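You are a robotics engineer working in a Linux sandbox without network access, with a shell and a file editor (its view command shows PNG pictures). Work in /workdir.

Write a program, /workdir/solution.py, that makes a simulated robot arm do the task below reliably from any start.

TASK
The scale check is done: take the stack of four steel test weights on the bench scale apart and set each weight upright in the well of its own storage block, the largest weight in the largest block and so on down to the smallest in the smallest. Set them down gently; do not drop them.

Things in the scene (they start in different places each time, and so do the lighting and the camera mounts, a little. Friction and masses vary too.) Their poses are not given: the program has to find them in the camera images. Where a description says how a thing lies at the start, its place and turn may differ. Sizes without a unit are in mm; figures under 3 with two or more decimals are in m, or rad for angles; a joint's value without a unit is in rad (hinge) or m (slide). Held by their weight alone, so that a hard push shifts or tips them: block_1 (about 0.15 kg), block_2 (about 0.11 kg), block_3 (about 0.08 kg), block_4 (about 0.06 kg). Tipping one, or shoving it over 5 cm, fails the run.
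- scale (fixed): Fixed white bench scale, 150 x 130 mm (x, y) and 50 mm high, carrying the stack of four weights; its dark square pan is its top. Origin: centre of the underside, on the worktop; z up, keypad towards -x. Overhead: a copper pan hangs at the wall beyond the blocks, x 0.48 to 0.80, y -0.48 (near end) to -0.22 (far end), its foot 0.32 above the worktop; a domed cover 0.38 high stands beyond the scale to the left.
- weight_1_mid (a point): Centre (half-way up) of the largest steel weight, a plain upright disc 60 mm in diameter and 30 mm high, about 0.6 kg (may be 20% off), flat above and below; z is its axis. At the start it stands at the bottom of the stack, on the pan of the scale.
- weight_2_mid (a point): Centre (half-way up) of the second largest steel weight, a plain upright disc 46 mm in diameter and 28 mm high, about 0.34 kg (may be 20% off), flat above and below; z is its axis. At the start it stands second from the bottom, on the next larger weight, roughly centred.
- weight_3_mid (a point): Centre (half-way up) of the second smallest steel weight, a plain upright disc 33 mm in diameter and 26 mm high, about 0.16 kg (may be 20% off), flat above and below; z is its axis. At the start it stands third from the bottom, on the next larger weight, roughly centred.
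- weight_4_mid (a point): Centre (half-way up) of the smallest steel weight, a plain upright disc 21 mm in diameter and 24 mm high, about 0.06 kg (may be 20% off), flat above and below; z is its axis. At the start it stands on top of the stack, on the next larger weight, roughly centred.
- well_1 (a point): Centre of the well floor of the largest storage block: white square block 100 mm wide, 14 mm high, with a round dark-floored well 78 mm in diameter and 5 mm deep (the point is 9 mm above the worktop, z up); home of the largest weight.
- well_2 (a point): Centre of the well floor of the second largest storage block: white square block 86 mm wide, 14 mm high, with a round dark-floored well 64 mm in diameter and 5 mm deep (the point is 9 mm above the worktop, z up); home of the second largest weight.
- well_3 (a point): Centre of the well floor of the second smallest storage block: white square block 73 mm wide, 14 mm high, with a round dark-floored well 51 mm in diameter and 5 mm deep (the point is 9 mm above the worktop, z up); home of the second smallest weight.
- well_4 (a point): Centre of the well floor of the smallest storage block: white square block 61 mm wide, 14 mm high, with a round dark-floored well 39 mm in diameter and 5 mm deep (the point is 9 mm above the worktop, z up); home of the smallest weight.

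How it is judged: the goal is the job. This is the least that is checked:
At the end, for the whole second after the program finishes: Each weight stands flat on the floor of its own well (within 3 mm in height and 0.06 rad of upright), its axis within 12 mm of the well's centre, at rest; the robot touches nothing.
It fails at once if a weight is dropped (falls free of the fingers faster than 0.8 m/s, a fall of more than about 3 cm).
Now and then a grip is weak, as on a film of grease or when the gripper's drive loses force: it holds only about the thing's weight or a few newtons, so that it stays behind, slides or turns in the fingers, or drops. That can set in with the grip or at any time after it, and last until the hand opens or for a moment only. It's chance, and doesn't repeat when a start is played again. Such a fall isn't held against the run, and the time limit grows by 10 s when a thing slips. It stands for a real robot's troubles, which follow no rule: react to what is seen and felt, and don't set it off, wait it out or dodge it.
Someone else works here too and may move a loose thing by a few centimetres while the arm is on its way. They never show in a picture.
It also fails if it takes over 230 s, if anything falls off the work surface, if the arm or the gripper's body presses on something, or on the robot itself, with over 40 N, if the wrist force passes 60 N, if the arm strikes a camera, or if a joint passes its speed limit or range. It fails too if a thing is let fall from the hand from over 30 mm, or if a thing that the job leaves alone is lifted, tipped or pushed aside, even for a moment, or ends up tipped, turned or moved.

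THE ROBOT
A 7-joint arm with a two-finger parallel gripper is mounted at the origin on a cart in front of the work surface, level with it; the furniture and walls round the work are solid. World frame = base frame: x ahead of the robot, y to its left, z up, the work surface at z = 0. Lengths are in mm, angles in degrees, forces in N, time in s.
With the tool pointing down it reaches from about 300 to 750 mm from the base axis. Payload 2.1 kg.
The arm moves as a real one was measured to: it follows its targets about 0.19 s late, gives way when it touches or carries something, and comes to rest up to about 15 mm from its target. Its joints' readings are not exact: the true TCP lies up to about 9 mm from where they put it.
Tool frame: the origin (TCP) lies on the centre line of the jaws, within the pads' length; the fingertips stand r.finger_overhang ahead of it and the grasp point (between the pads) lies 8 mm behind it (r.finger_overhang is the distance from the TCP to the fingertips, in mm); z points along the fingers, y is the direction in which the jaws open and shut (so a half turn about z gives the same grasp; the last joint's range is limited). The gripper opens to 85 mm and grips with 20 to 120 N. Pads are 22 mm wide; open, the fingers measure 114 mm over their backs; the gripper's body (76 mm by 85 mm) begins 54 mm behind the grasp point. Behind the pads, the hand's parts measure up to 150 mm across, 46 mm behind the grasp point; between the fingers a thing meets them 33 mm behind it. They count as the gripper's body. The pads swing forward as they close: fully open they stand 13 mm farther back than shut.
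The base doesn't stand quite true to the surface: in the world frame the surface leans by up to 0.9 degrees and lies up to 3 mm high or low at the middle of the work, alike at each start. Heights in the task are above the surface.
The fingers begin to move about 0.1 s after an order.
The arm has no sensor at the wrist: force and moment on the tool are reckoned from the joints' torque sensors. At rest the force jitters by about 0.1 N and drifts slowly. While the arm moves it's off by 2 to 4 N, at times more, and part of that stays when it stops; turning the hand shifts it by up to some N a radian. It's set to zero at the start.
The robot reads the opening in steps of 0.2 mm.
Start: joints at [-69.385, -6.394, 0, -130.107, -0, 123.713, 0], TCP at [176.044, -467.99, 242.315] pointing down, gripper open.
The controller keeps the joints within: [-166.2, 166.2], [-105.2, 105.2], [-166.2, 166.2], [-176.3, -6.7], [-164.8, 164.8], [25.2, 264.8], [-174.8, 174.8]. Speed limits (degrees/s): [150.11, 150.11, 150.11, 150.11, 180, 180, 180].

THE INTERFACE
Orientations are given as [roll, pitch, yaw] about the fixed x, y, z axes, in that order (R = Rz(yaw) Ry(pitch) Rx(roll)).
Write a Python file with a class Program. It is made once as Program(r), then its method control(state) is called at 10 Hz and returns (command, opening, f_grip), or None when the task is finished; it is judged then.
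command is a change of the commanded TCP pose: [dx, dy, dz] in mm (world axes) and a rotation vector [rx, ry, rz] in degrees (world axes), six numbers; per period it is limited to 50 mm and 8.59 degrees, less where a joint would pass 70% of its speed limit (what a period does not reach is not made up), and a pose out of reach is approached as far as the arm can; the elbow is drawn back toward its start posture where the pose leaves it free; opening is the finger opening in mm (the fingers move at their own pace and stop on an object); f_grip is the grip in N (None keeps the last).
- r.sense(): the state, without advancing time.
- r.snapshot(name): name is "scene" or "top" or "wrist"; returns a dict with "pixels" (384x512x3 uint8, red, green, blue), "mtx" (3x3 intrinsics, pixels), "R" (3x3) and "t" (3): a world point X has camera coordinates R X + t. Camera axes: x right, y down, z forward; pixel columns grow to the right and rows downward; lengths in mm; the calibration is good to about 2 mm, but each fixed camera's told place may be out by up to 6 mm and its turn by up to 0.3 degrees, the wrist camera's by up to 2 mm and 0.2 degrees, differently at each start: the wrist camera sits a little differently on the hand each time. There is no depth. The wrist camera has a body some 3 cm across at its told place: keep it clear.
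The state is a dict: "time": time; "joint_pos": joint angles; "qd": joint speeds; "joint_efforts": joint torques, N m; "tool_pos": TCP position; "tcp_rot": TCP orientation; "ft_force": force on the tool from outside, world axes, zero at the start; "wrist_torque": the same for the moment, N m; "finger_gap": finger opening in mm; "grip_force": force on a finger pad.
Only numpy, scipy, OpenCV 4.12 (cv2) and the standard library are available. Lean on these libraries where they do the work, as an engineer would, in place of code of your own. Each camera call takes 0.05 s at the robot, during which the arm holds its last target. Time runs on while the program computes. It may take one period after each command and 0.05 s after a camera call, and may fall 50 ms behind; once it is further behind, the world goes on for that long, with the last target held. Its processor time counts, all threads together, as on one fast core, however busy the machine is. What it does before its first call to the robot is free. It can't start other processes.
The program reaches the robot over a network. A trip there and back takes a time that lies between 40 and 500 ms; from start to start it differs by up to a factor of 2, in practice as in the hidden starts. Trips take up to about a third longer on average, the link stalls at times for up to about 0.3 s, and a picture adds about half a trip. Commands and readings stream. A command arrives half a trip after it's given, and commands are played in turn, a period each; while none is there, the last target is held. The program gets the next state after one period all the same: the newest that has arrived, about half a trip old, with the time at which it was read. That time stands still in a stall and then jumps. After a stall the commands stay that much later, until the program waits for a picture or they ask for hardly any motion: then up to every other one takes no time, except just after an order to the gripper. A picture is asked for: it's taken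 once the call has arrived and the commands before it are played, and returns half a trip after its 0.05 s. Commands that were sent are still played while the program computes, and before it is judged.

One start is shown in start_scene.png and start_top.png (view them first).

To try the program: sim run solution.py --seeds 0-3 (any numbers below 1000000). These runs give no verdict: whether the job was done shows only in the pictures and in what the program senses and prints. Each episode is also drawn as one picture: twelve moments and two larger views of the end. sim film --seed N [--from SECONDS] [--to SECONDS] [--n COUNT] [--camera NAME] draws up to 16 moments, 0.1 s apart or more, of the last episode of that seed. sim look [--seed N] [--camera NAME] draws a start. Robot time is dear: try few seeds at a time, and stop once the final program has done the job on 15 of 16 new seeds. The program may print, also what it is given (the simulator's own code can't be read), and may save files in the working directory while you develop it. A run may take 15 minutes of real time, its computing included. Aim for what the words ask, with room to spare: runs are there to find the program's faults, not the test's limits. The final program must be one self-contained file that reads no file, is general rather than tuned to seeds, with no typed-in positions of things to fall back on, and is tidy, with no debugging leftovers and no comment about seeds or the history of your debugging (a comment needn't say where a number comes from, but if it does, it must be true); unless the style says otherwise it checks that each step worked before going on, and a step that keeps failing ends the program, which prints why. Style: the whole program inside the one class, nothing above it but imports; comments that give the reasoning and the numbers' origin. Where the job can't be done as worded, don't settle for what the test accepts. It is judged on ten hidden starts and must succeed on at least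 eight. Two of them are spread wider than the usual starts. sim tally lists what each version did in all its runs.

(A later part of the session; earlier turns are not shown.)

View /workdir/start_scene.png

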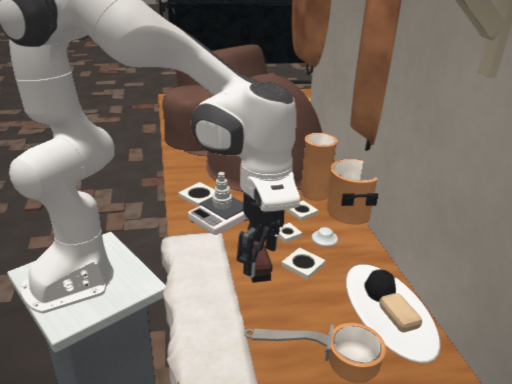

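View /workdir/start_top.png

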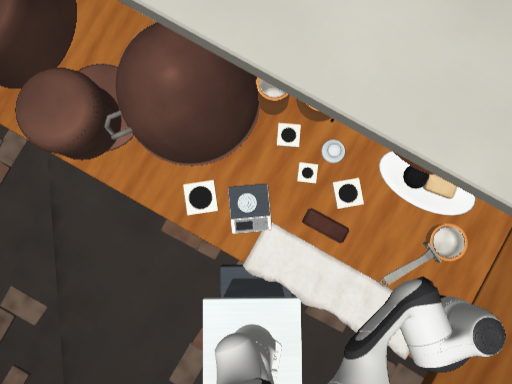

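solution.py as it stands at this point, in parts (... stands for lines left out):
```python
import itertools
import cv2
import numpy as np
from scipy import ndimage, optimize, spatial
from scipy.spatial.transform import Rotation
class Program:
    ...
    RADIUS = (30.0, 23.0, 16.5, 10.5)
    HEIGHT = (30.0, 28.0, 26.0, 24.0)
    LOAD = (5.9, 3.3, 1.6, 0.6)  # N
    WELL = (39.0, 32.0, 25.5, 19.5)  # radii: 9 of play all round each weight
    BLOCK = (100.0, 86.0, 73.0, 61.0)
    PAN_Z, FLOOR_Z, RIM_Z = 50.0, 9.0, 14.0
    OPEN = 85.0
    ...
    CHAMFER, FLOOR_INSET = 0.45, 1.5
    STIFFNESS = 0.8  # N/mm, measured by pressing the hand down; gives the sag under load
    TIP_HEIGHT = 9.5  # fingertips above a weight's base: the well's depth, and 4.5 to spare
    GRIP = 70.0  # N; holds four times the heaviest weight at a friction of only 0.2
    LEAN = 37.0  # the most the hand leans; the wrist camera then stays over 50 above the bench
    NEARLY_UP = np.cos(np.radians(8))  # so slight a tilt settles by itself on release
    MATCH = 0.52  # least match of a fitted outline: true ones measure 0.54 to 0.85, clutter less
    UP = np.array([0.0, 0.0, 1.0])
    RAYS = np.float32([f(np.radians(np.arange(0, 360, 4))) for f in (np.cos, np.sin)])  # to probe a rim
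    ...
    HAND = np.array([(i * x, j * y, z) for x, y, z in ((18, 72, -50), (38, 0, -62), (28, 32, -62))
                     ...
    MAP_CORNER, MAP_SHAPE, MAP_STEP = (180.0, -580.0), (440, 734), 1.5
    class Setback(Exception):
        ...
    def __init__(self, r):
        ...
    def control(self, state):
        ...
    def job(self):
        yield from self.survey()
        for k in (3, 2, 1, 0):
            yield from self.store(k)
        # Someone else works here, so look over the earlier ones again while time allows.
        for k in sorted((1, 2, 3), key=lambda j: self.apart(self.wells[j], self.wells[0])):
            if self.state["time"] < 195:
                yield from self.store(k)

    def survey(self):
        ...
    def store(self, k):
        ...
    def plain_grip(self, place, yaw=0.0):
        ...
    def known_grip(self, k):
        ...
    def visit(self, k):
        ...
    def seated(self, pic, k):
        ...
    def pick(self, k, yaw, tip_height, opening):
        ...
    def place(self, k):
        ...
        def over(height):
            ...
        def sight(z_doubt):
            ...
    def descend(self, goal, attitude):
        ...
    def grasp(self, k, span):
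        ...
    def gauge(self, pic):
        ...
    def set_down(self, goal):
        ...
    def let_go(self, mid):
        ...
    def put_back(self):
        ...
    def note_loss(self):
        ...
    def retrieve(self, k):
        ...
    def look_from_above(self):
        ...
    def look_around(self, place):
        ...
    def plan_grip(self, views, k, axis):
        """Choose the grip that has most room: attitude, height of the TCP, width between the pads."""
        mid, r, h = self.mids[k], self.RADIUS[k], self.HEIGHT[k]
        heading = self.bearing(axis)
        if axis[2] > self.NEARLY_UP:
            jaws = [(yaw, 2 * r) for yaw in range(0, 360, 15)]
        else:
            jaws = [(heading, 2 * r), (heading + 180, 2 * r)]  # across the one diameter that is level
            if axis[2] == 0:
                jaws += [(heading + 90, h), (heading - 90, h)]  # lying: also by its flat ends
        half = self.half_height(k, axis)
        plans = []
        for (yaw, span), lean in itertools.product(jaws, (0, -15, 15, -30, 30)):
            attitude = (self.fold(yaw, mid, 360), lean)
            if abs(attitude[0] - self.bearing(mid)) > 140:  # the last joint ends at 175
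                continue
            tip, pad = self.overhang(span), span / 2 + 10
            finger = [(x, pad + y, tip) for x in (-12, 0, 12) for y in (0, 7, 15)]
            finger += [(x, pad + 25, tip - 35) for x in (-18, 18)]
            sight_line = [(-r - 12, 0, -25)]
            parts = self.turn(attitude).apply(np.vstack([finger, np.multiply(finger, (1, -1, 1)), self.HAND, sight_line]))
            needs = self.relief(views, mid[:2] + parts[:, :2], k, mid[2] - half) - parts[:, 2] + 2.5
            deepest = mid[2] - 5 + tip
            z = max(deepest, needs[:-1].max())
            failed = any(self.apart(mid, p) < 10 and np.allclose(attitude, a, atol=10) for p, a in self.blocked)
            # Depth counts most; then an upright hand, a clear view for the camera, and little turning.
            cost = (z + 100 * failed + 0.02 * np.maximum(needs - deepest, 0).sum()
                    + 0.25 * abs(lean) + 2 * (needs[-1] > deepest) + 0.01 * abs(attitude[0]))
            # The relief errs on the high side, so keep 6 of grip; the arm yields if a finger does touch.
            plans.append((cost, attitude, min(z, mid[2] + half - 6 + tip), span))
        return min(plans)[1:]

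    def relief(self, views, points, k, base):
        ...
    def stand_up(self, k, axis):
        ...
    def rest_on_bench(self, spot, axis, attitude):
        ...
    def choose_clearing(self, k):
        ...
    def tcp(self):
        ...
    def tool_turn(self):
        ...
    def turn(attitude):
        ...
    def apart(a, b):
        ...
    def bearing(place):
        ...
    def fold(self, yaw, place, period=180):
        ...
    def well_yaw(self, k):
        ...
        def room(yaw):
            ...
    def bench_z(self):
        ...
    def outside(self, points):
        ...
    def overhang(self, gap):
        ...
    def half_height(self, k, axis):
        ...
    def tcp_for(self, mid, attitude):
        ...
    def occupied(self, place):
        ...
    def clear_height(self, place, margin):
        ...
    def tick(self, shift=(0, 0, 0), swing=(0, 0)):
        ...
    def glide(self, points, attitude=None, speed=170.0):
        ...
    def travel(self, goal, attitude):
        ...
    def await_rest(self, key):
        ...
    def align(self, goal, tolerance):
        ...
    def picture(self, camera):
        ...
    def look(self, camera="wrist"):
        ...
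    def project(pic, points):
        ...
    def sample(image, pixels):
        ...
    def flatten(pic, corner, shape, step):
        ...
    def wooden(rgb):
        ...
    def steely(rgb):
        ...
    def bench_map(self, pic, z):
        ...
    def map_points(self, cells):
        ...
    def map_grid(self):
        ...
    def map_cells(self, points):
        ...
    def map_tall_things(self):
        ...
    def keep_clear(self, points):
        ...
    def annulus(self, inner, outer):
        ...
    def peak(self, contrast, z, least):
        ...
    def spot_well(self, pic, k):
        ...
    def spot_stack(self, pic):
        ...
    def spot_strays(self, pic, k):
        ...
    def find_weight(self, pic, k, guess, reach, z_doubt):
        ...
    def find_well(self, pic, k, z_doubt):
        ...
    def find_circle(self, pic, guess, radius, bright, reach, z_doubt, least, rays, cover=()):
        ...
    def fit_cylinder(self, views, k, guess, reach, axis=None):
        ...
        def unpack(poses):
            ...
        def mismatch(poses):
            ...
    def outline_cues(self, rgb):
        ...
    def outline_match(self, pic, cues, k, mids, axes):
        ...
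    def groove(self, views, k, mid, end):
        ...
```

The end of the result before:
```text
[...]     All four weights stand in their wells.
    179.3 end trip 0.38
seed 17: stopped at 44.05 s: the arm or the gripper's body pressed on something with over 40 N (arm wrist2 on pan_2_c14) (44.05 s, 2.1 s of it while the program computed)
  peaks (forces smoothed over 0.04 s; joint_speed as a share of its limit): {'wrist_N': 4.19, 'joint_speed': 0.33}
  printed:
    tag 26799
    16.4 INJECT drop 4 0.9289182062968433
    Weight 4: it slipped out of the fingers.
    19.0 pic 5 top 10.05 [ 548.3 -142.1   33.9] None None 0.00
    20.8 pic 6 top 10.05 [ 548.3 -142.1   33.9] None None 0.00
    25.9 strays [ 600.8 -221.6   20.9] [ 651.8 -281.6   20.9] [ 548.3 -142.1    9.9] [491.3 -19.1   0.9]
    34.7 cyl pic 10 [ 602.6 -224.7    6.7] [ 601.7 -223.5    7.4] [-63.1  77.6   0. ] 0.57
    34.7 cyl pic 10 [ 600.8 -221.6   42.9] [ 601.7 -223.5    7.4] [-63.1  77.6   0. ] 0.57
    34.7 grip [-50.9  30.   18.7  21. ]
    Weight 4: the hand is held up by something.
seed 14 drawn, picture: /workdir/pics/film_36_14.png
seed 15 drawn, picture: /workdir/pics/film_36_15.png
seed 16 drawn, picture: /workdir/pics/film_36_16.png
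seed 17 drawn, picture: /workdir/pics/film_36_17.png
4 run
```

```bash
cd /workdir; python3 - <<'E'
exec(open('ed.py').read())
rep('''            tip, pad = self.overhang(span), span / 2 + 10
''','''            wrist = mid - 300 * self.turn(attitude).apply(self.UP)
            if lean and self.outside(wrist[:2]) > 0:  # never lean towards the wall and the hanging pan
                continue
            tip, pad = self.overhang(span), span / 2 + 10
''')
rep('''            yield from self.store(k)
        # Someone''','''            yield from self.store(k)
            print(f"Weight {k + 1} stands {self.apart(self.mids[k], self.wells[k]):.1f} mm from its well's centre.")
        # Someone''')
save()
E
cat solution.py | head -480
```

```bash
cd /workdir; tail -n +481 solution.py; awk 'length>120' solution.py
```

```text
import itertools

import cv2
import numpy as np
from scipy import ndimage, optimize, spatial
from scipy.spatial.transform import Rotation


class Program:
    """Unstacks four test weights, top one first, and seats each in its own well.

    The top camera gives rough places. All fine work uses the wrist camera: its told
    pose comes from the same joint readings as the TCP, so their error largely cancels.
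    Steps are generators that yield one command a period. Lengths are in mm, angles in
    degrees. Index k counts from the largest weight (0) to the smallest (3). The hand's
    attitude is (yaw, lean): its turn about the vertical, and its tilt about the jaw axis.
    """

    # From the task description.
    RADIUS = (30.0, 23.0, 16.5, 10.5)
    HEIGHT = (30.0, 28.0, 26.0, 24.0)
    LOAD = (5.9, 3.3, 1.6, 0.6)  # N
    WELL = (39.0, 32.0, 25.5, 19.5)  # radii: 9 of play all round each weight
    BLOCK = (100.0, 86.0, 73.0, 61.0)
    PAN_Z, FLOOR_Z, RIM_Z = 50.0, 9.0, 14.0
    OPEN = 85.0

    # Measured in wrist pictures: by this much the bright top face and the dark well
    # floor fall short of the stated radii.
    CHAMFER, FLOOR_INSET = 0.45, 1.5
    STIFFNESS = 0.8  # N/mm, measured by pressing the hand down; gives the sag under load

    TIP_HEIGHT = 9.5  # fingertips above a weight's base: the well's depth, and 4.5 to spare
    GRIP = 70.0  # N; holds four times the heaviest weight at a friction of only 0.2
    LEAN = 37.0  # the most the hand leans; the wrist camera then stays over 50 above the bench
    NEARLY_UP = np.cos(np.radians(8))  # so slight a tilt settles by itself on release
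    MATCH = 0.52  # least match of a fitted outline: true ones measure 0.54 to 0.85, clutter less
    UP = np.array([0.0, 0.0, 1.0])
    RAYS = np.float32([f(np.radians(np.arange(0, 360, 4))) for f in (np.cos, np.sin)])  # to probe a rim

    # Outer points of the hand after the stated sizes, in the tool frame: knuckles, body, camera.
    HAND = np.array([(i * x, j * y, z) for x, y, z in ((18, 72, -50), (38, 0, -62), (28, 32, -62))
                     for i in (-1, 1) for j in (-1, 1)]
                    + [(x, y, -108) for x in (-100, -81, -62) for y in (-19, 0, 19)])

    # Map of the bench within the arm's reach: corner (x, y), cells, size of a cell.
    MAP_CORNER, MAP_SHAPE, MAP_STEP = (180.0, -580.0), (440, 734), 1.5

    class Setback(Exception):
        """A step did not work; the message says why."""

    def __init__(self, r):
        self.r = r
        self.state = r.sense()
        self.target = self.tcp()  # the commanded pose: the sum of the commands so far
        self.attitude = np.array([self.state["tcp_rot"][2], 0.0])
        self.home = self.target, self.attitude  # here the arm hides nothing from above
        self.opening = self.OPEN
        self.trips = []  # measured round trips of the network, s
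        self.jaw_y = 0.0  # where the wrist camera sees the middle of the jaws, tool y
        self.held = None  # index of the weight in the hand
        self.span = None  # its width between the pads
        self.hang = None  # its centre in the tool frame
        self.origin = None  # TCP and attitude with which it was taken
        self.mids = []  # weights' centres; None for one that is lost
        self.placed = set()  # weights that have been set down in their wells
        self.wells = []  # centres of the well floors
        self.stack = None  # where the stack's axis meets the bench
        self.grips = []  # how to take an upright weight at a place: (place, yaw, tip height, opening)
        self.blocked = []  # grips that did not fit: (place, attitude)
        self.overview = self.latest = None  # the first and the newest top picture
        self.leeway = None  # map of the distance to the nearest tall thing
        self.refuge = None  # map of the nearest cell where the open hand clears those
        self.shift = np.zeros(3)  # from the top camera's coordinates to the arm's
        self.steps = self.job()

    def control(self, state):
        self.state = state
        try:
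            return next(self.steps), self.opening, self.GRIP
        except StopIteration:
            print("All four weights stand in their wells.")
        except self.Setback as why:
            print(f"Giving up: {why}.")
        return None

    # ------------------------------------------------------------------ the job

    def job(self):
        yield from self.survey()
        for k in (3, 2, 1, 0):
            yield from self.store(k)
            print(f"Weight {k + 1} stands {self.apart(self.mids[k], self.wells[k]):.1f} mm from its well's centre.")
        # Someone else works here, so look over the earlier ones again while time allows.
        for k in sorted((1, 2, 3), key=lambda j: self.apart(self.wells[j], self.wells[0])):
            if self.state["time"] < 195:
                yield from self.store(k)

    def survey(self):
        """Find everything from above, then tie that view to the arm at the stack."""
        for retry in (False, True):
            if retry:  # the arm itself may hide a block: draw it back
                self.home = self.target - [110, 0, 0], self.attitude
                yield from self.glide([self.home[0]])
                yield from self.await_rest("tool_pos")
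            self.overview = self.latest = self.picture("top")
            wells = [self.spot_well(self.overview, k) for k in range(4)]
            stack = self.spot_stack(self.overview)
            if all(place is not None for place in [stack, *wells]):
                break
        else:
            raise self.Setback("the top camera does not show the stack and four empty wells")
        stack[2] = 0.0
        levels = self.PAN_Z + np.cumsum(self.HEIGHT) - np.divide(self.HEIGHT, 2)
        mids = [stack + level * self.UP for level in levels]
        for back in (0, 25, -25):
            yield from self.glide([mids[3] + [-back, 0, 60]], (0, 0))
            # The stated errors of camera, arm and bench add up to some 20 on any axis.
            mid = self.find_weight((yield from self.look()), 3, mids[3], 60, 20)
            if mid is not None:
                break
        else:
            raise self.Setback("the wrist camera does not show the top of the stack")
        self.shift = mid - mids[3]
        self.mids = [place + self.shift for place in mids]
        self.wells = [place + self.shift for place in wells]
        self.stack = stack + self.shift
        self.grips.append(self.plain_grip(self.stack))
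        self.map_tall_things()

    def store(self, k):
        """Work on one weight until it is seen standing in its well."""
        trouble = "it does not end up in its well"
        for tries_left in range(8, -1, -1):
            try:
                yield from self.put_back()
                if self.seated((yield from self.visit(k)), k):
                    return
                # After 215 s there is no time for another move.
                if not tries_left or len(self.blocked) >= 3 or self.state["time"] > 215:
                    break
                grip = self.known_grip(k)
                if grip is None:
                    yield from self.retrieve(k)
                    grip = self.grips[-1]
                yield from self.pick(k, *grip[1:])
                yield from self.place(k)
            except self.Setback as why:
                trouble = why
                print(f"Weight {k + 1}: {why}.")
        raise self.Setback(f"weight {k + 1} keeps failing: {trouble}")

    def plain_grip(self, place, yaw=0.0):
        return place, yaw, self.TIP_HEIGHT, self.OPEN

    def known_grip(self, k):
        """The grip for a weight that stands where the hand is known to have room; or None."""
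        if self.mids[k] is not None:
            for grip in [self.plain_grip(self.wells[k], self.well_yaw(k)), *self.grips]:
                if self.apart(self.mids[k], grip[0]) < 20:
                    return grip
        return None

    def visit(self, k):
        """Look at a weight where it should be standing; it counts as lost if it is not."""
        guess = self.mids[k]
        if guess is None:
            return None
        # In a well many rims lie close together and spoil the size, but there the height is known.
        z_doubt = 12
        if k in self.placed:
            guess, z_doubt = np.r_[guess[:2], self.wells[k][2] + self.HEIGHT[k] / 2], 0
        top = guess + self.HEIGHT[k] / 2 * self.UP
        views = [top + (0, 0, 35), top + (40, 0, 50)]  # the second looks straighter down
        if self.apart(top, self.tcp()) < 6 and self.target[2] < top[2] + 5:
            views.insert(0, None)  # the hand is still around it: look from here
        for view in views:
            if view is not None:
                yield from self.travel(np.r_[self.keep_clear(view), view[2]], (0, 0))
            pic = yield from self.look()
            mid = self.find_weight(pic, k, guess, 55, z_doubt)
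            if mid is not None:
                break
        self.mids[k] = mid
        return pic

    def seated(self, pic, k):
        """Set down within 6 of the centre, a weight is clear of the rim, so it stands flat.

        One that fell in does not count: it may be propped on the rim, its top leaning inwards.
        """
        if k in self.placed and self.mids[k] is not None:
            well = self.find_well(pic, k, 0)
            if well is not None:
                self.wells[k] = well
            if self.apart(self.mids[k], self.wells[k]) < 6:
                return True
        self.placed.discard(k)
        return False

    def pick(self, k, yaw, tip_height, opening):
        """Take an upright weight. The last look is from the grasp pose, in case it was moved."""
        self.opening = opening
        rise = tip_height + self.overhang(2 * self.RADIUS[k]) - self.HEIGHT[k] / 2
        offset = rise * self.UP - self.turn((yaw, 0)).apply([0, self.jaw_y, 0])
        for _ in range(4):
            yield from self.descend(self.mids[k] + offset, (yaw, 0))
            mid = self.find_weight((yield from self.look()), k, self.mids[k], 45, 12)
            if mid is not None:
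                self.mids[k] = mid
            elif opening == self.OPEN:  # only in a tight spot, with a narrower opening, may it be hidden
                raise self.Setback("it is no longer where it was")
            if np.all(np.abs(self.mids[k] + offset - self.tcp()) < (3.5, 3.5, 2.5)):
                break
        else:
            raise self.Setback("the hand does not settle around it")
        yield from self.grasp(k, 2 * self.RADIUS[k])
        gripped = self.hang
        if not self.gauge((yield from self.look())) or self.hang[2] - gripped[2] > 5:
            raise self.Setback("it slid in the fingers")
        self.jaw_y = self.hang[1]

    def place(self, k):
        """Carry the weight to its well, line the two up in one picture and set it down."""
        attitude = (self.well_yaw(k), 0)

        def over(height):
            return self.tcp_for(self.wells[k] + (height + self.HEIGHT[k] / 2) * self.UP, attitude)

        def sight(z_doubt):
            pic = yield from self.look()
            self.gauge(pic)
            return self.find_well(pic, k, z_doubt)

        # The camera is behind the hand: from a little beyond the well the weight hides less of it.
        for beyond, height in ((10, 55), (35, 90), (0, 110)):
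            yield from self.travel(over(height) + [beyond, 0, 0], attitude)
            well = yield from sight(20)
            if well is not None:
                break
        for _ in range(4):
            if well is None:
                raise self.Setback("its well is not in sight")
            self.wells[k] = well
            if np.all(np.abs(over(18) - self.tcp()) < (4, 4, 8)):
                break
            # 18 above the floor clears the rim by more than the arm overshoots.
            yield from self.glide([over(20)], speed=60)
            yield from self.align(over(18), (3, 2.5, 6))
            well = yield from sight(8)
            if well is None:  # the block may have been moved out of sight, under the weight
                yield from self.glide([over(80) + [30, 0, 0]])
                well = yield from sight(12)
        else:
            raise self.Setback("the hand does not settle over its well")
        yield from self.set_down(over(0))
        self.placed.add(k)

    def descend(self, goal, attitude):
        """Bring the open hand down around a weight, centred before the fingers reach it."""
        above = goal + 38 * self.UP
        if self.apart(goal, self.tcp()) > 7 or not np.allclose(attitude, self.attitude):
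            yield from self.travel(above, attitude)
            yield from self.align(above, (4, 4, 10))
        if self.tcp()[2] > goal[2] + 8:
            # A move ends up to 5 low, so stop short and let align do the rest from above.
            aim = self.target + goal - self.tcp()
            yield from self.glide([np.r_[aim[:2], goal[2] + 4]], speed=40)
        yield from self.align(goal, (2, 2, 1.5))

    def grasp(self, k, span):
        """Shut the fingers, slowly over the last stretch so as not to knock the weight, and lift."""
        for self.opening in [*np.arange(self.opening, span + 10, -12), *np.arange(span + 10, span - 8, -4), 0.0]:
            yield from self.tick()
        yield from self.await_rest("finger_gap")
        self.held, self.span = k, span
        self.origin = self.tcp(), self.attitude
        self.hang = self.tool_turn().inv().apply(self.mids[k] - self.tcp())
        self.hang[1] = self.jaw_y  # the jaws have centred it
        for command in self.glide([self.tcp() + 28 * self.UP], speed=40):
            # Fading pad force means the weight is about to slide; here it can still be put back.
            if self.state["grip_force"] < 0.75 * self.GRIP:
                raise self.Setback("the grip is weak")
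            yield command

    def gauge(self, pic):
        """Measure where the upright weight sits in the hand; False if it does not show there."""
        turn = self.tool_turn()
        mid = self.find_weight(pic, self.held, self.tcp() + turn.apply(self.hang), 15, 14)
        if mid is not None:
            self.hang = turn.inv().apply(mid - self.tcp())
        return mid is not None

    def set_down(self, goal):
        """Lower the weight until it is felt to rest, let go and back away."""
        load, free, trail = self.LOAD[self.held], self.state["ft_force"][2], []
        brisk = self.tcp()[2] - goal[2] - 8  # the last 8 are taken at 9 mm/s
        while True:
            now, here = self.state["time"], self.tcp()
            trail.append((now, here[2]))
            sunk = np.interp(now - 0.3, *np.transpose(trail)) - here[2]
            # In motion the force alone is off by a few N, so the arm must also have stopped.
            if sunk < 0.6 and self.target[2] < here[2] - 5 and self.state["ft_force"][2] - free > 2.5 + load / 2:
                break
            if self.target[2] < goal[2] - 35:
                raise self.Setback("nothing is felt under it")
            step = 1.8 if brisk > 0 else 0.9
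            brisk -= step
            yield from self.tick(np.r_[0.04 * (goal - here)[:2], -step])
        yield from self.let_go(self.tcp() + self.tool_turn().apply(self.hang))
        yield from self.glide([self.tcp() + 45 * self.UP], speed=70)

    def let_go(self, mid):
        """Release the weight, which rests with its centre at mid."""
        # Bring the target level with the hand first, or the hand jumps on release.
        yield from self.tick((self.tcp()[2] + 1 - self.target[2]) * self.UP)
        for _ in range(3):
            yield from self.tick()
        self.mids[self.held], self.held = mid, None
        for self.opening in self.span + np.array([0, 3, 8, 20]):
            yield from self.tick()
        yield from self.await_rest("finger_gap")
        if self.state["finger_gap"] < self.span + 5:
            yield from self.await_rest("finger_gap")

    # ------------------------------------------------------------------ recovery

    def put_back(self):
        """After a setback, put a weight that is still held back where it came from."""
        if self.held is None:
            return
        place, attitude = self.origin
        yield from self.await_rest("tool_pos")
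        if self.apart(place, self.tcp()) > 15:
            yield from self.travel(place + 25 * self.UP, attitude)
            yield from self.align(place + 22 * self.UP, (3, 3, 8))
        # By position, not by feel: a weak grip would slide down the weight unfelt.
        if self.tcp()[2] > place[2] + 2:
            yield from self.glide([place + 2 * self.UP], speed=30)
            yield from self.align(place, (5, 5, 2.5))
        yield from self.let_go(self.mids[self.held])

    def note_loss(self):
        """A weight that slips out low over its old place or its well is probably standing there."""
        k, self.held = self.held, None
        self.opening = self.span + 20
        if self.apart(self.tcp(), self.wells[k]) < 20:
            self.mids[k] = self.wells[k] + self.HEIGHT[k] / 2 * self.UP
        elif self.apart(self.tcp(), self.origin[0]) > 15:
            self.mids[k] = None

    def retrieve(self, k):
        """Find a weight that has strayed, stand it up if need be, and add a grip for it."""
        if self.mids[k] is None:
            places = self.spot_strays((yield from self.look_from_above()), k)
        else:
            places = [self.mids[k]]
        self.mids[k] = None
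        for place in places:
            views = yield from self.look_around(place)
            # Its centre may be anywhere from just over the bench to just over the scale's pan.
            mid, axis, match = self.fit_cylinder(views, k, np.r_[place[:2], self.stack[2] + 42], (30, 30, 45))
            if match > self.MATCH and not self.occupied(mid):
                break
        else:
            raise self.Setback("it is nowhere to be seen")
        self.mids[k] = mid
        attitude, z, span = self.plan_grip(views, k, axis)
        if axis[2] > self.NEARLY_UP and attitude[1] == 0:
            tip_height = z - self.overhang(span) - (mid[2] - self.HEIGHT[k] / 2)
            self.grips.append((mid, attitude[0], tip_height, span + 20))
            return
        self.opening = span + 20
        try:
            yield from self.descend(np.r_[mid[:2], z], attitude)
        except self.Setback:
            self.blocked.append((mid, attitude))
            self.mids[k] = None
            raise
        axis = self.tool_turn().inv().apply(axis)
        yield from self.grasp(k, span)
        yield from self.stand_up(k, axis)
        yield from self.visit(k)
        if self.mids[k] is None:
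            raise self.Setback("it did not stay upright")

    def look_from_above(self):
        """Take the arm out of the top camera's way, and note any block that has been moved."""
        yield from self.travel(*self.home)
        pic = yield from self.look("top")
        for k in range(4):
            well = self.spot_well(pic, k)
            if well is not None and 8 < self.apart(well, self.wells[k]) < 80:
                self.wells[k] = well
        self.latest = pic
        return pic

    def look_around(self, place):
        """Three wrist pictures of a place, some 100 apart so that they show depth."""
        views = []
        height = self.clear_height(place, 160) + 10
        for offset in ((20, -50), (20, 50), (-35, 0)):
            yield from self.travel(np.r_[self.keep_clear(place[:2] + offset), height], (0, 0))
            self.opening = self.OPEN
            views.append((yield from self.look()))
        return views

    def plan_grip(self, views, k, axis):
        """Choose the grip that has most room: attitude, height of the TCP, width between the pads."""
        mid, r, h = self.mids[k], self.RADIUS[k], self.HEIGHT[k]
        heading = self.bearing(axis)
        if axis[2] > self.NEARLY_UP:
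            jaws = [(yaw, 2 * r) for yaw in range(0, 360, 15)]
        else:
            jaws = [(heading, 2 * r), (heading + 180, 2 * r)]  # across the one diameter that is level
            if axis[2] == 0:
                jaws += [(heading + 90, h), (heading - 90, h)]  # lying: also by its flat ends
        half = self.half_height(k, axis)
        plans = []
        for (yaw, span), lean in itertools.product(jaws, (0, -15, 15, -30, 30)):
            attitude = (self.fold(yaw, mid, 360), lean)
            if abs(attitude[0] - self.bearing(mid)) > 140:  # the last joint ends at 175
                continue
            wrist = mid - 300 * self.turn(attitude).apply(self.UP)
            if lean and self.outside(wrist[:2]) > 0:  # never lean towards the wall and the hanging pan
                continue
            tip, pad = self.overhang(span), span / 2 + 10
            finger = [(x, pad + y, tip) for x in (-12, 0, 12) for y in (0, 7, 15)]
            finger += [(x, pad + 25, tip - 35) for x in (-18, 18)]
            sight_line = [(-r - 12, 0, -25)]
            parts = self.turn(attitude).apply(np.vstack([finger, np.multiply(finger, (1, -1, 1)), self.HAND, sight_line]))
            needs = self.relief(views, mid[:2] + parts[:, :2], k, mid[2] - half) - parts[:, 2] + 2.5
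            deepest = mid[2] - 5 + tip
            z = max(deepest, needs[:-1].max())
            failed = any(self.apart(mid, p) < 10 and np.allclose(attitude, a, atol=10) for p, a in self.blocked)
            # Depth counts most; then an upright hand, a clear view for the camera, and little turning.
            cost = (z + 100 * failed + 0.02 * np.maximum(needs - deepest, 0).sum()
                    + 0.25 * abs(lean) + 2 * (needs[-1] > deepest) + 0.01 * abs(attitude[0]))
            # The relief errs on the high side, so keep 6 of grip; the arm yields if a finger does touch.
            plans.append((cost, attitude, min(z, mid[2] + half - 6 + tip), span))
        return min(plans)[1:]

    def relief(self, views, points, k, base):
        """Estimated height of whatever stands at some points (x, y) around weight k."""
        bench = self.bench_z()
        heights = np.full(len(points), bench + self.PAN_Z)  # the scale, or clutter no taller
        if base > bench + self.RIM_Z + 6:  # the weight lies on top of that thing
            heights[:] = base
        heights[self.leeway[self.map_cells(points)] < 5] = bench + 150  # above every part of the hand
        for well, width in zip(self.wells, self.BLOCK):
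            heights[self.apart(points, well) < width / np.sqrt(2) + 5] = well[2] + self.RIM_Z - self.FLOOR_Z
        ground = np.c_[points, np.full(len(points), bench)]
        for pic in views:
            heights[self.sample(self.wooden(pic["rgb"]), self.project(pic, ground)) > 0] = min(bench, base + 1)
        for j, mid in enumerate(self.mids):
            if j != k and mid is not None:
                near = self.apart(points, mid) < self.RADIUS[j] + 4
                heights[near] = np.maximum(heights[near], mid[2] + self.HEIGHT[j] / 2)
        return heights

    def stand_up(self, k, axis):
        """Stand a tilted weight (axis in the tool frame) on bare bench by leaning the hand.

        One lean is too little for a lying weight: that is laid down first, and taken again
        with the hand leaning the other way. Under 20 degrees of tilt then remain, half of
        the 41 at which the slimmest weight topples, so it settles as the fingers part.
        """
        spot, line = self.choose_clearing(k)
        self.grips.append(self.plain_grip(spot))
        by_ends = abs(axis[1]) > 0.7
        tilt = np.degrees(np.arctan2(axis[0], -axis[2]))
        if by_ends or abs(tilt) > self.LEAN + 20:
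            attitude = (self.fold(line + 90, spot), 0) if by_ends else (line, np.sign(tilt) * 90 - tilt)
            yield from self.rest_on_bench(spot, axis, attitude)
            lying = self.turn(attitude).apply(axis)
            side = np.sign(lying @ self.turn((line, 0)).apply([1, 0, 0]))
            attitude = (line, side * self.LEAN)
            self.opening = min(2 * self.RADIUS[k] + 30, self.OPEN)
            yield from self.glide([self.mids[k] + (self.RADIUS[k] + 40) * self.UP], attitude)
            pic = yield from self.look()
```

```text
            mid, seen, match = self.fit_cylinder([pic], k, self.mids[k], (25, 25, 4), lying)
            if match < self.MATCH:
                raise self.Setback("it rolled away")
            self.mids[k], lying = mid, seen * np.sign(seen @ lying)
            attitude = (line + (self.bearing(lying) - line + 90) % 180 - 90, attitude[1])
            # A leaning pad's corner is 15.4 below the TCP. Gripping 4 towards the weight's top
            # keeps the other corner off the bench afterwards.
            goal = mid + 4 * lying + max(0, 18 - self.RADIUS[k]) * self.UP
            yield from self.descend(goal, attitude)
            axis = self.tool_turn().inv().apply(lying)
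            yield from self.grasp(k, 2 * self.RADIUS[k])
            tilt = side * (90 - self.LEAN)
        yield from self.rest_on_bench(spot, axis, (line, -np.clip(tilt, -self.LEAN, self.LEAN)))

    def rest_on_bench(self, spot, axis, attitude):
        half = self.half_height(self.held, self.turn(attitude).apply(axis))
        goal = self.tcp_for(spot + half * self.UP, attitude)
        if self.apart(goal, self.tcp()) > 40 or abs(attitude[0] - self.attitude[0]) > 1:
            # Arrive upright: only at the spot is there known to be room to lean.
            yield from self.travel(goal + 40 * self.UP, (attitude[0], 0))
        yield from self.glide([goal + 22 * self.UP], attitude, speed=60)
        yield from self.align(goal + 20 * self.UP, (10, 10, 8))
        yield from self.set_down(goal)

    def choose_clearing(self, k):
        """A patch of bare bench, and the heading of a line along which the hand can lean both ways."""
        bare = self.wooden(self.bench_map(self.latest, 0)) > 0
        cells = self.map_grid()
        was_bare = self.wooden(self.bench_map(self.overview, 0)) > 0
        bare |= was_bare & (self.apart(cells, self.mids[k]) < self.RADIUS[k] + 18)
        room = ndimage.distance_transform_edt(bare)[::6, ::6].ravel() * self.MAP_STEP
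        spots = cells[::6, ::6].reshape(-1, 2)
        choices = []
        for heading in range(0, 180, 10):
            along = self.turn((heading, 0)).apply([1, 0, 0])[:2]
            nearest = spots + np.outer(np.clip((self.stack[:2] - spots) @ along, -160, 160), along)
            margins = [3 * (room - self.RADIUS[k] - 35), self.apart(nearest, self.stack) - 115]
            for wrist in (spots + 160 * along, spots - 160 * along):  # 160 aside at full lean
                margins += [20 - self.outside(wrist), np.hypot(*wrist.T) - 300]
            merit = np.minimum(np.min(margins, axis=0), 25) - 0.02 * self.apart(spots, self.mids[k])
            choices.append((merit.max(), heading, *spots[merit.argmax()]))
        merit, heading, *spot = max(choices)
        if merit < -35:
            raise self.Setback("there is no room to stand it up")
        return np.r_[spot, self.bench_z()], self.fold(heading, spot)

    # ------------------------------------------------------------------ geometry

    def tcp(self):
        return np.array(self.state["tool_pos"], float)

    def tool_turn(self):
        return Rotation.from_euler("xyz", self.state["tcp_rot"], degrees=True)

    @staticmethod
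    def turn(attitude):
        return Rotation.from_euler("xyz", (180, attitude[1], attitude[0]), degrees=True)

    @staticmethod
    def apart(a, b):
        """Distance seen from above."""
        return np.linalg.norm(a[..., :2] - b[..., :2], axis=-1)

    @staticmethod
    def bearing(place):
        return np.degrees(np.arctan2(place[1], place[0]))

    def fold(self, yaw, place, period=180):
        """Of the yaws a period apart, the one with the last joint nearest mid-range at a place."""
        return self.bearing(place) + (yaw - self.bearing(place) + period / 2) % period - period / 2

    def well_yaw(self, k):
        """Yaw for work at a well: none, unless the camera (81 behind the tool) would be over the stack."""
        def room(yaw):
            return min(self.apart(self.wells[k] + self.turn((yaw, 0)).apply([-81, 0, 0]), self.stack), 55)
        return max((0, 25, -25, 45, -45), key=room)

    def bench_z(self):
        return np.mean(self.wells, axis=0)[2] - self.FLOOR_Z

    def outside(self, points):
        """How far points lie outside the area between robot, blocks and stack, where nothing tall stands."""
        sides = spatial.ConvexHull(np.array([*self.wells, self.stack, self.home[0], np.zeros(3)])[:, :2]).equations
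        return (points @ sides[:, :2].T + sides[:, 2]).max(-1)

    def overhang(self, gap):
        """TCP to fingertips. The power law fits a swinging link that loses 13 when fully open."""
        return self.r.finger_overhang - 13 * (gap / self.OPEN) ** 2.6

    def half_height(self, k, axis):
        return self.HEIGHT[k] / 2 * abs(axis[2]) + self.RADIUS[k] * np.hypot(*axis[:2])

    def tcp_for(self, mid, attitude):
        """The TCP that puts the held weight's centre at mid."""
        return mid - self.turn(attitude).apply(self.hang)

    def occupied(self, place):
        """True if a weight centred at place would overlap one whose place is known."""
        return any(mid is not None and self.apart(place, mid) < r + 5 and abs(place[2] - mid[2]) < h / 2 + 5
                   for mid, r, h in zip(self.mids, self.RADIUS, self.HEIGHT))

    def clear_height(self, place, margin):
        """TCP height that clears the scale, the clutter, and any weight within margin of a place."""
        tops = [mid[2] + self.HEIGHT[k] / 2 for k, mid in enumerate(self.mids)
                if k != self.held and mid is not None and self.apart(place, mid) < margin]
        return max([self.stack[2] + self.PAN_Z, *tops]) + 42  # a weight hangs up to 21 below the TCP

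    # ------------------------------------------------------------------ motion

    def tick(self, shift=(0, 0, 0), swing=(0, 0)):
        """One period: shift the target, swing the attitude, and watch the hold."""
        before = self.turn(self.attitude)
        self.target, self.attitude = self.target + shift, self.attitude + swing
        yield np.r_[shift, (self.turn(self.attitude) * before.inv()).as_rotvec(degrees=True)]
        # Under full grip the gap reads up to 4 less than the thing's width.
        if self.held is not None and self.state["finger_gap"] < self.span - 10:
            self.note_loss()
            raise self.Setback("it slipped out of the fingers")

    def glide(self, points, attitude=None, speed=170.0):
        """Run the target through some points, easing in and out, allowing for the load's sag."""
        sag = 0 if self.held is None else self.LOAD[self.held] / self.STIFFNESS
        path = np.vstack([self.target, np.array(points) + sag * self.UP])
        along = np.r_[0, np.cumsum(np.linalg.norm(np.diff(path, axis=0), axis=1))]
        swing = np.zeros(2) if attitude is None else attitude - self.attitude
        # Degrees/s of yaw and lean: much faster, and the controller clips the joints' speeds.
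        seconds = max(along[-1] / speed, np.sum(np.abs(swing) / (55, 27))) + 0.3
        share = np.linspace(0, 1, int(seconds * 10) + 1)
        share = share ** 2 * (3 - 2 * share)
        stops = np.column_stack([np.interp(share * along[-1], along, axis) for axis in path.T])
        for shift, part in zip(np.diff(stops, axis=0), np.diff(share)):
            yield from self.tick(shift, swing * part)

    def travel(self, goal, attitude):
        """Go up, across and down, no higher than the things on the way demand."""
        start = self.target
        speed = 170 if self.held is None else 130
        if self.apart(start, goal) < 40 and abs(attitude[0] - self.attitude[0]) < 10:
            route = [np.r_[start[:2], max(start[2], goal[2])]]
        else:
            route = np.linspace(start, goal, 12)
            route[1:-1, :2] = self.keep_clear(route[1:-1])
            # Knuckles and camera reach about 95 from the tool's axis.
            needs = np.array([self.clear_height(p, 115) for p in route])
            needs[-1] = max(needs[-1], goal[2])
            ramps = np.max(needs - 0.8 * self.apart(route[:, None], route), axis=1)
            # A weight is carried as low as may be; the empty hand has no reason to dip.
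            route[:, 2] = np.maximum(ramps, route[:, 2]) if self.held is None else ramps
            route[0, 2] = max(route[0, 2], start[2])
            if route[0, 2] > start[2] + 40:  # get clear first: the lagging arm cuts corners
                yield from self.glide(route[:1])
            if not np.allclose(attitude, self.attitude):  # finish turning before going down
                yield from self.glide(route, attitude, speed)
                route = []
        yield from self.glide([*route, goal], attitude, speed)

    def await_rest(self, key):
        """Wait until the commands so far show in the state, and a reading has stopped changing."""
        due = self.state["time"] + np.median(self.trips) + 0.3  # a period, and the arm's 0.19 s
        while self.state["time"] < due:
            yield from self.tick()
        for _ in range(30):
            before = self.state
            yield from self.tick()
            change = np.linalg.norm(np.subtract(self.state[key], before[key]))
            if change < 4 * (self.state["time"] - before["time"]):
                return

    def align(self, goal, tolerance):
        """Joint friction leaves the arm some mm off; add what is missing to the target, and repeat."""
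        for _ in range(6):
            yield from self.await_rest("tool_pos")
            twist = (self.turn(self.attitude) * self.tool_turn().inv()).as_rotvec(degrees=True)
            miss = goal - self.tcp()
            if np.linalg.norm(twist) > 2.5:  # more than friction leaves: part of a turn was clipped
                yield from [np.r_[0, 0, 0, twist / 4]] * 4
            elif np.all(np.abs(miss) < tolerance):
                return
            if np.linalg.norm(self.target - self.tcp()) > 25:  # about 20 N: more than friction and load
                yield from self.glide([self.tcp() + 40 * self.UP])
                raise self.Setback("the hand is held up by something")
            for _ in range(2):
                yield from self.tick(np.clip(miss, -8, 8) / 2)

    # ------------------------------------------------------------------ pictures

    def picture(self, camera):
        asked = self.state["time"]
        shot = self.r.snapshot(camera)
        self.state = self.r.sense()
        # A picture takes a trip and a half, and a little more for the commands before it.
        self.trips.append(np.clip((self.state["time"] - asked) / 1.8, 0.1, 0.7))
        R, t = np.array(shot["R"]), np.array(shot["t"])
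        return {"rgb": shot["pixels"], "P": np.array(shot["mtx"]) @ np.c_[R, t], "eye": -R.T @ t}

    def look(self, camera="wrist"):
        """A picture waits for the commands before it, so idle ones let the arm stop first."""
        for _ in range(5):
            yield from self.tick()
        return self.picture(camera)

    @staticmethod
    def project(pic, points):
        image = points @ pic["P"][:, :3].T + pic["P"][:, 3]
        return image[..., :2] / image[..., 2:]

    @staticmethod
    def sample(image, pixels):
        grid = np.float32(pixels).reshape(len(pixels), -1, 2)
        return cv2.remap(image, grid, None, cv2.INTER_LINEAR).reshape(pixels.shape[:-1] + image.shape[2:])

    @staticmethod
    def flatten(pic, corner, shape, step):
        """The picture laid on a level plane, rows along x: there level circles are true circles."""
        plane = np.array([[0, step, corner[0]], [step, 0, corner[1]], [0, 0, corner[2]], [0, 0, 1]])
        return cv2.warpPerspective(pic["rgb"], pic["P"] @ plane, shape[::-1],
                                   flags=cv2.WARP_INVERSE_MAP | cv2.INTER_CUBIC, borderMode=cv2.BORDER_REPLICATE)

    @staticmethod
    def wooden(rgb):
        """Mask of the bench's strong orange; the pots' sides have the same hue but are darker."""
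        hsv = cv2.cvtColor(cv2.blur(rgb, (3, 3)), cv2.COLOR_RGB2HSV)
        orange = cv2.inRange(hsv, (8, 105, 75), (24, 255, 255)) > 0
        return np.uint8(orange & (hsv[..., 2] > 0.75 * np.median(hsv[orange, 2])))

    @staticmethod
    def steely(rgb):
        """0 to 1: colourless, lighter than a well's floor and duller than the white things."""
        rgb = cv2.GaussianBlur(np.float32(rgb), (0, 0), 0.7)
        light = rgb.max(2)
        colour = 1 - rgb.min(2) / (light + 1)
        light = light / np.percentile(light, 99.7)
        return np.float32(np.clip(np.minimum.reduce([(0.32 - colour) / 0.12, (light - 0.22) / 0.12,
                                                     (0.98 - light) / 0.06]), 0, 1))

    # ------------------------------------------------------------------ the top camera

    def bench_map(self, pic, z):
        return self.flatten(pic, (*self.MAP_CORNER, z), self.MAP_SHAPE, self.MAP_STEP)

    def map_points(self, cells):
        return self.MAP_STEP * np.asarray(cells) + self.MAP_CORNER + self.shift[:2]

    def map_grid(self):
        return self.map_points(np.moveaxis(np.indices(self.MAP_SHAPE), 0, -1))

    def map_cells(self, points):
        cells = np.rint((points[..., :2] - self.map_points((0, 0))) / self.MAP_STEP).astype(int)
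        return tuple(np.clip(cells, 0, np.subtract(self.MAP_SHAPE, 1)).T)

    def map_tall_things(self):
        """Whatever is large and lies beyond the blocks and the scale counts as tall: cover, pots, wall."""
        cells = self.map_grid()
        beyond = (self.outside(cells) > 25) & (self.apart(cells, self.stack) > 80)
        beyond &= cells[..., 0] > min(self.stack[0], max(self.wells, key=lambda well: well[1])[0])
        tall = np.uint8(beyond & (self.wooden(self.bench_map(self.overview, 0)) == 0))
        tall = cv2.morphologyEx(tall, cv2.MORPH_OPEN, self.annulus(0, 44))  # drops the loose clutter
        self.leeway = ndimage.distance_transform_edt(tall == 0) * self.MAP_STEP
        # The hand is 150 across.
        self.refuge = np.dstack(ndimage.distance_transform_edt(self.leeway < 80, return_indices=True)[1])

    def keep_clear(self, points):
        """The nearest (x, y) at which the hand stays off the tall things."""
        return self.map_points(self.refuge[self.map_cells(points)])

    def annulus(self, inner, outer):
        n = int(outer / self.MAP_STEP) + 1
        distance = np.hypot(*np.mgrid[-n:n + 1, -n:n + 1]) * self.MAP_STEP
        return np.uint8((distance >= inner) & (distance <= outer))

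    def peak(self, contrast, z, least):
        cell = np.unravel_index(contrast.argmax(), contrast.shape)
        return np.r_[self.map_points(cell), z + self.shift[2]] if contrast[cell] > least else None

    def spot_well(self, pic, k):
        """All dark inside and all white just outside: only the well of this size is both."""
        rgb, r = self.bench_map(pic, self.FLOOR_Z), self.WELL[k]
        rim = cv2.erode(rgb.min(2), self.annulus(r + 3.5, r + 5))
        floor = cv2.dilate(rgb.max(2), self.annulus(0, r - 5.5))
        # The black bun on the white plate looks much like a well, but has little bench around it.
        corner = self.BLOCK[k] / np.sqrt(2)
        around = self.annulus(corner - 6, corner - 2)
        bare = cv2.filter2D(self.wooden(rgb), cv2.CV_32F, around / around.sum())
        # Wells measure 160 grey levels or more of contrast; half of that will do.
        return self.peak((np.float32(rim) - floor) * np.minimum(bare / 0.55, 1), self.FLOOR_Z, 80)

    def spot_stack(self, pic):
        """A light disc as wide as the largest weight, with dark pan all round it."""
        z, r = self.PAN_Z + self.HEIGHT[0], self.RADIUS[0]
        rgb, disc = self.bench_map(pic, z), self.annulus(0, r - 2)
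        steel = cv2.filter2D(rgb.min(2), cv2.CV_32F, disc / disc.sum())
        return self.peak(steel - cv2.dilate(rgb.max(2), self.annulus(r + 6, r + 7.5)), z, 20)

    def spot_strays(self, pic, k):
        """Likely places of a lost weight: where steel has newly appeared, then its well and the scale."""
        now, first = (np.float32(self.bench_map(p, 20)) for p in (pic, self.overview))
        first *= np.median((now + 1) / (first + 1), axis=(0, 1))  # the exposure varies
        change = np.abs(cv2.GaussianBlur(now - first, (0, 0), 1.5)).max(2)
        fresh = self.steely(now) * np.clip(change / 15 - 1, 0, 1)
        cells = self.map_grid()
        for j, mid in enumerate(self.mids):
            if mid is not None:
                fresh[self.apart(cells, mid) < self.RADIUS[j] + 8] = 0
        fresh[self.apart(cells, self.home[0]) < 110] = 0  # the arm itself
        disc = self.annulus(0, self.RADIUS[k])
        cover = cv2.filter2D(fresh, -1, disc / disc.sum())
        places = []
        while len(places) < 2 and (place := self.peak(cover, 20, 0.25)) is not None:
            places.append(place)
            cover[self.apart(cells, place) < 45] = 0
        return [*places, self.wells[k], self.stack]

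    # ------------------------------------------------------------------ the wrist camera

    def find_weight(self, pic, k, guess, reach, z_doubt):
        """Centre of an upright weight, from the rim of its bright top face; or None."""
        half = self.HEIGHT[k] / 2 * self.UP
        rays = self.RAYS
        if self.held is not None:  # the squeezed pads cut 2 off either side: leave out that, and a margin
            jaw = self.tool_turn().apply([0, 1, 0])[:2]
            rays = rays[:, np.abs(jaw @ rays) < 1 - 3.2 / self.RADIUS[k]]
        # Over 80% of a rim shows as a rule; in a well the far half may fade into the white block.
        least = 0.65 if z_doubt else 0.42
        top = self.find_circle(pic, guess + half, self.RADIUS[k] - self.CHAMFER, True, reach, z_doubt, least, rays)
        return None if top is None else top - half

    def find_well(self, pic, k, z_doubt):
        """Centre of a well's dark floor, of which its weight may hide over half; or None."""
        mid = self.mids[k] if self.held is None else self.tcp() + self.tool_turn().apply(self.hang)
        cover = [(mid + part * self.HEIGHT[k] * self.UP, self.RADIUS[k] + 1.5) for part in (-0.5, 0, 0.5)]
        radius = self.WELL[k] - self.FLOOR_INSET
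        return self.find_circle(pic, self.wells[k], radius, False, 60, z_doubt, 0.33, self.RAYS, cover)

    def find_circle(self, pic, guess, radius, bright, reach, z_doubt, least, rays, cover=()):
        """Centre of a level disc of known radius near guess, if the share `least` of the rays meet its rim.

        Its apparent size gives its height, within z_doubt of the guess (0: the height is known).
        The blue channel is used, since in it wood is dark and steel is light.
        Edges behind the level discs in cover (centre, radius) are ignored.
        """
        step = 0.5
        spread = radius * z_doubt / (pic["eye"][2] - guess[2])
        n, m = int((reach + radius + spread + 3) / step), int(reach / step)
        corner = guess - step * np.array([n, n, 0])
        blue = np.float32(self.flatten(pic, corner, (2 * n + 1, 2 * n + 1), step)[..., 2])
        blue = cv2.GaussianBlur(-blue if bright else blue, (0, 0), 1.0)  # rises outwards at the rim
        slope = np.array(np.gradient(blue, step))
        visible = np.ones_like(blue)
        for centre, size in cover:
            zoom = (pic["eye"][2] - guess[2]) / (pic["eye"][2] - centre[2])
            row, column, _ = (pic["eye"] + (centre - pic["eye"]) * zoom - corner) / step
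            cv2.circle(visible, (round(column), round(row)), round(size * zoom / step), 0, cv2.FILLED)
        # Least slope of a rim, grey levels a mm. A floor's rim is strong, with fainter ones beside it.
        faint = 8 if bright else 22
        slope *= visible / (np.hypot(*slope) + 1.5 * faint)  # all edges well above that count alike
        # A top face's near rim borders its own dark side; behind the far rim may be anything.
        either = ((guess - pic["eye"])[:2] @ rays > 0) & bright

        candidates = []
        for size in np.linspace(radius - spread, radius + spread, 2 * int(np.ceil(1.5 * spread)) + 1):
            votes = 0
            for ray, unsigned in zip(rays.T[::2], either[::2]):
                i, j = np.rint(n - m + ray * size / step).astype(int)
                vote = np.tensordot(ray, slope[:, i:i + 2 * m + 1, j:j + 2 * m + 1], 1)
                votes = votes + (0.6 * np.abs(vote) if unsigned else vote)
            cell = np.unravel_index(votes.argmax(), votes.shape)
            candidates.append((votes[cell], *(np.add(cell, n - m) * step), size))
        circle = np.array(max(candidates)[1:])

        # Refine on the steepest point of each spoke; the robust loss ignores what hides the rim.
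        offsets = np.linspace(-1.0, 1.0, 21)
        for _ in range(3):
            spokes = circle[:2, None, None] + rays[..., None] * (circle[2] + offsets)
            rise = np.gradient(ndimage.map_coordinates(blue, spokes / step), offsets, axis=1)
            rise[either] = np.abs(rise[either])
            steepest = rise.argmax(1)
            sharp = (rise.max(1) > faint) & (steepest > 0) & (steepest < len(offsets) - 1)
            sharp &= ndimage.map_coordinates(visible, spokes.mean(2) / step, order=0) > 0
            if sharp.mean() < least:
                return None
            edge = spokes[:, sharp, steepest[sharp]].T
            fit = optimize.least_squares(
                lambda c: np.linalg.norm(edge - c[:2], axis=1) - (c[2] if z_doubt else radius),
                circle if z_doubt else circle[:2], loss="cauchy", f_scale=0.2)
            circle[:len(fit.x)] = fit.x
        support = np.sum(np.abs(fit.fun) < 0.45) / len(sharp)
        if support < least or abs(circle[2] - radius) > spread + 0.2:
            return None
        if bright:  # a flat face is evenly lit; the flank of a lying weight is not
            face = circle[:2, None, None] + rays[..., None] * np.linspace(0.3 * circle[2], circle[2] - 2, 6)
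            dim, light = np.percentile(-ndimage.map_coordinates(blue, face / step, order=1), (4, 96))
            if dim < 0.82 * light:
                return None
        return pic["eye"] + (corner + np.r_[circle[:2], 0] - pic["eye"]) * radius / circle[2]

    def fit_cylinder(self, views, k, guess, reach, axis=None):
        """Centre, axis and match (0 to 1) of a weight in any pose, or lying roughly along axis."""
        cues = [self.outline_cues(pic["rgb"]) for pic in views]

        def unpack(poses):
            mids = guess + poses[:3].T
            if axis is not None:
                return mids, Rotation.from_rotvec(np.outer(poses[3], self.UP), degrees=True).apply(axis)
            return mids, Rotation.from_rotvec(np.c_[poses[3:].T, np.zeros(len(mids))], degrees=True).apply(self.UP)

        def mismatch(poses):
            mids, axes = unpack(poses)
            return -np.mean([self.outline_match(pic, cue, k, mids, axes) for pic, cue in zip(views, cues)], axis=0)

        bounds = [(-d, d) for d in reach] + ([(-100, 100)] * 2 if axis is None else [(-40, 40)])
        # Clutter makes false optima, so take the best of several global searches.
        best = min((optimize.differential_evolution(mismatch, bounds, strategy="randtobest1bin", popsize=30,
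                                                    maxiter=80, tol=0.003, seed=run, polish=False,
                                                    vectorized=True, updating="deferred")
                    for run in range(4)), key=lambda fit: fit.fun)
        (mid,), (found,) = unpack(best.x[:, None])
        if found[2] < 0.3:  # within the fit's error of lying flat
            found = np.r_[found[:2], 0] / np.hypot(*found[:2])
            if axis is None:
                return self.fit_cylinder(views, k, mid, (4, 4, 4), found)
            found = max((found, -found), key=lambda end: self.groove(views, k, mid, end))
        return mid, found, -best.fun

    def outline_cues(self, rgb):
        """Per pixel: the colour edge's direction (as a doubled angle, strength up to 1), and steeliness."""
        dy, dx = np.gradient(cv2.GaussianBlur(np.float32(rgb), (0, 0), 1.2), axis=(0, 1))
        xx, yy, xy = (dx * dx).sum(2), (dy * dy).sum(2), (dx * dy).sum(2)
        scale = xx + yy + 6 * np.sqrt(xx + yy) + 10
        return np.dstack([(xx - yy) / scale, 2 * xy / scale, self.steely(rgb)])

    def outline_match(self, pic, cues, k, mids, axes):
        """For many poses at once: how far the outline follows edges and has steel inside."""
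        r, h = self.RADIUS[k], self.HEIGHT[k]
        sight = pic["eye"] - mids
        along = np.sum(sight * axes, axis=1, keepdims=True)
        front = sight - along * axes
        off_axis = np.linalg.norm(front, axis=1, keepdims=True) + 1e-9
        front /= off_axis
        frame = np.stack([r * front, r * np.cross(axes, front), h / 2 * np.sign(along) * axes], axis=1)
        limb = np.arccos(np.minimum(r / off_axis, 1))
        # One stroke: round the near rim, down one flank, along the far rim's front, up the other flank.
        angle = np.hstack([limb + np.linspace(0, 2 * np.pi, 21),
                           limb * np.r_[1, 1, np.linspace(1, -1, 11), -1, -1, -1]])
        level = np.r_[np.ones(21), 1 / 3, -1 / 3, -np.ones(11), -1 / 3, 1 / 3, 1]
        shape = np.stack([np.cos(angle), np.sin(angle), np.broadcast_to(level, angle.shape)], axis=-1)
        stroke = self.project(pic, mids[:, None] + shape @ frame)
        middles = (stroke[:, 1:] + stroke[:, :-1]) / 2
        dx, dy = np.moveaxis(np.diff(stroke, axis=1), -1, 0)
        length = np.hypot(dx, dy) + 1e-9
        cue = self.sample(cues, middles)
        edges = np.sum((cue[..., 0] * (dy * dy - dx * dx) - cue[..., 1] * 2 * dx * dy) / length, 1) / length.sum(1)
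        centre = self.project(pic, mids)[:, None]
        inside = np.hstack([centre + part * (middles[:, ::2] - centre) for part in (0.35, 0.8)])
        return 0.75 * edges + 0.25 * self.sample(cues, inside)[..., 2].mean(1)

    def groove(self, views, k, mid, end):
        """Strength of the groove near one end of a lying weight: it marks the top."""
        levels = self.HEIGHT[k] / 2 - np.linspace(3, 8, 11)
        crest = mid + self.RADIUS[k] * self.UP + np.outer(levels, end)
        shades = [self.sample(np.float32(pic["rgb"][..., 2]), self.project(pic, crest)) for pic in views]
        return sum(np.ptp(np.diff(shade)) for shade in shades)
            parts = self.turn(attitude).apply(np.vstack([finger, np.multiply(finger, (1, -1, 1)), self.HAND, sight_line]))
```

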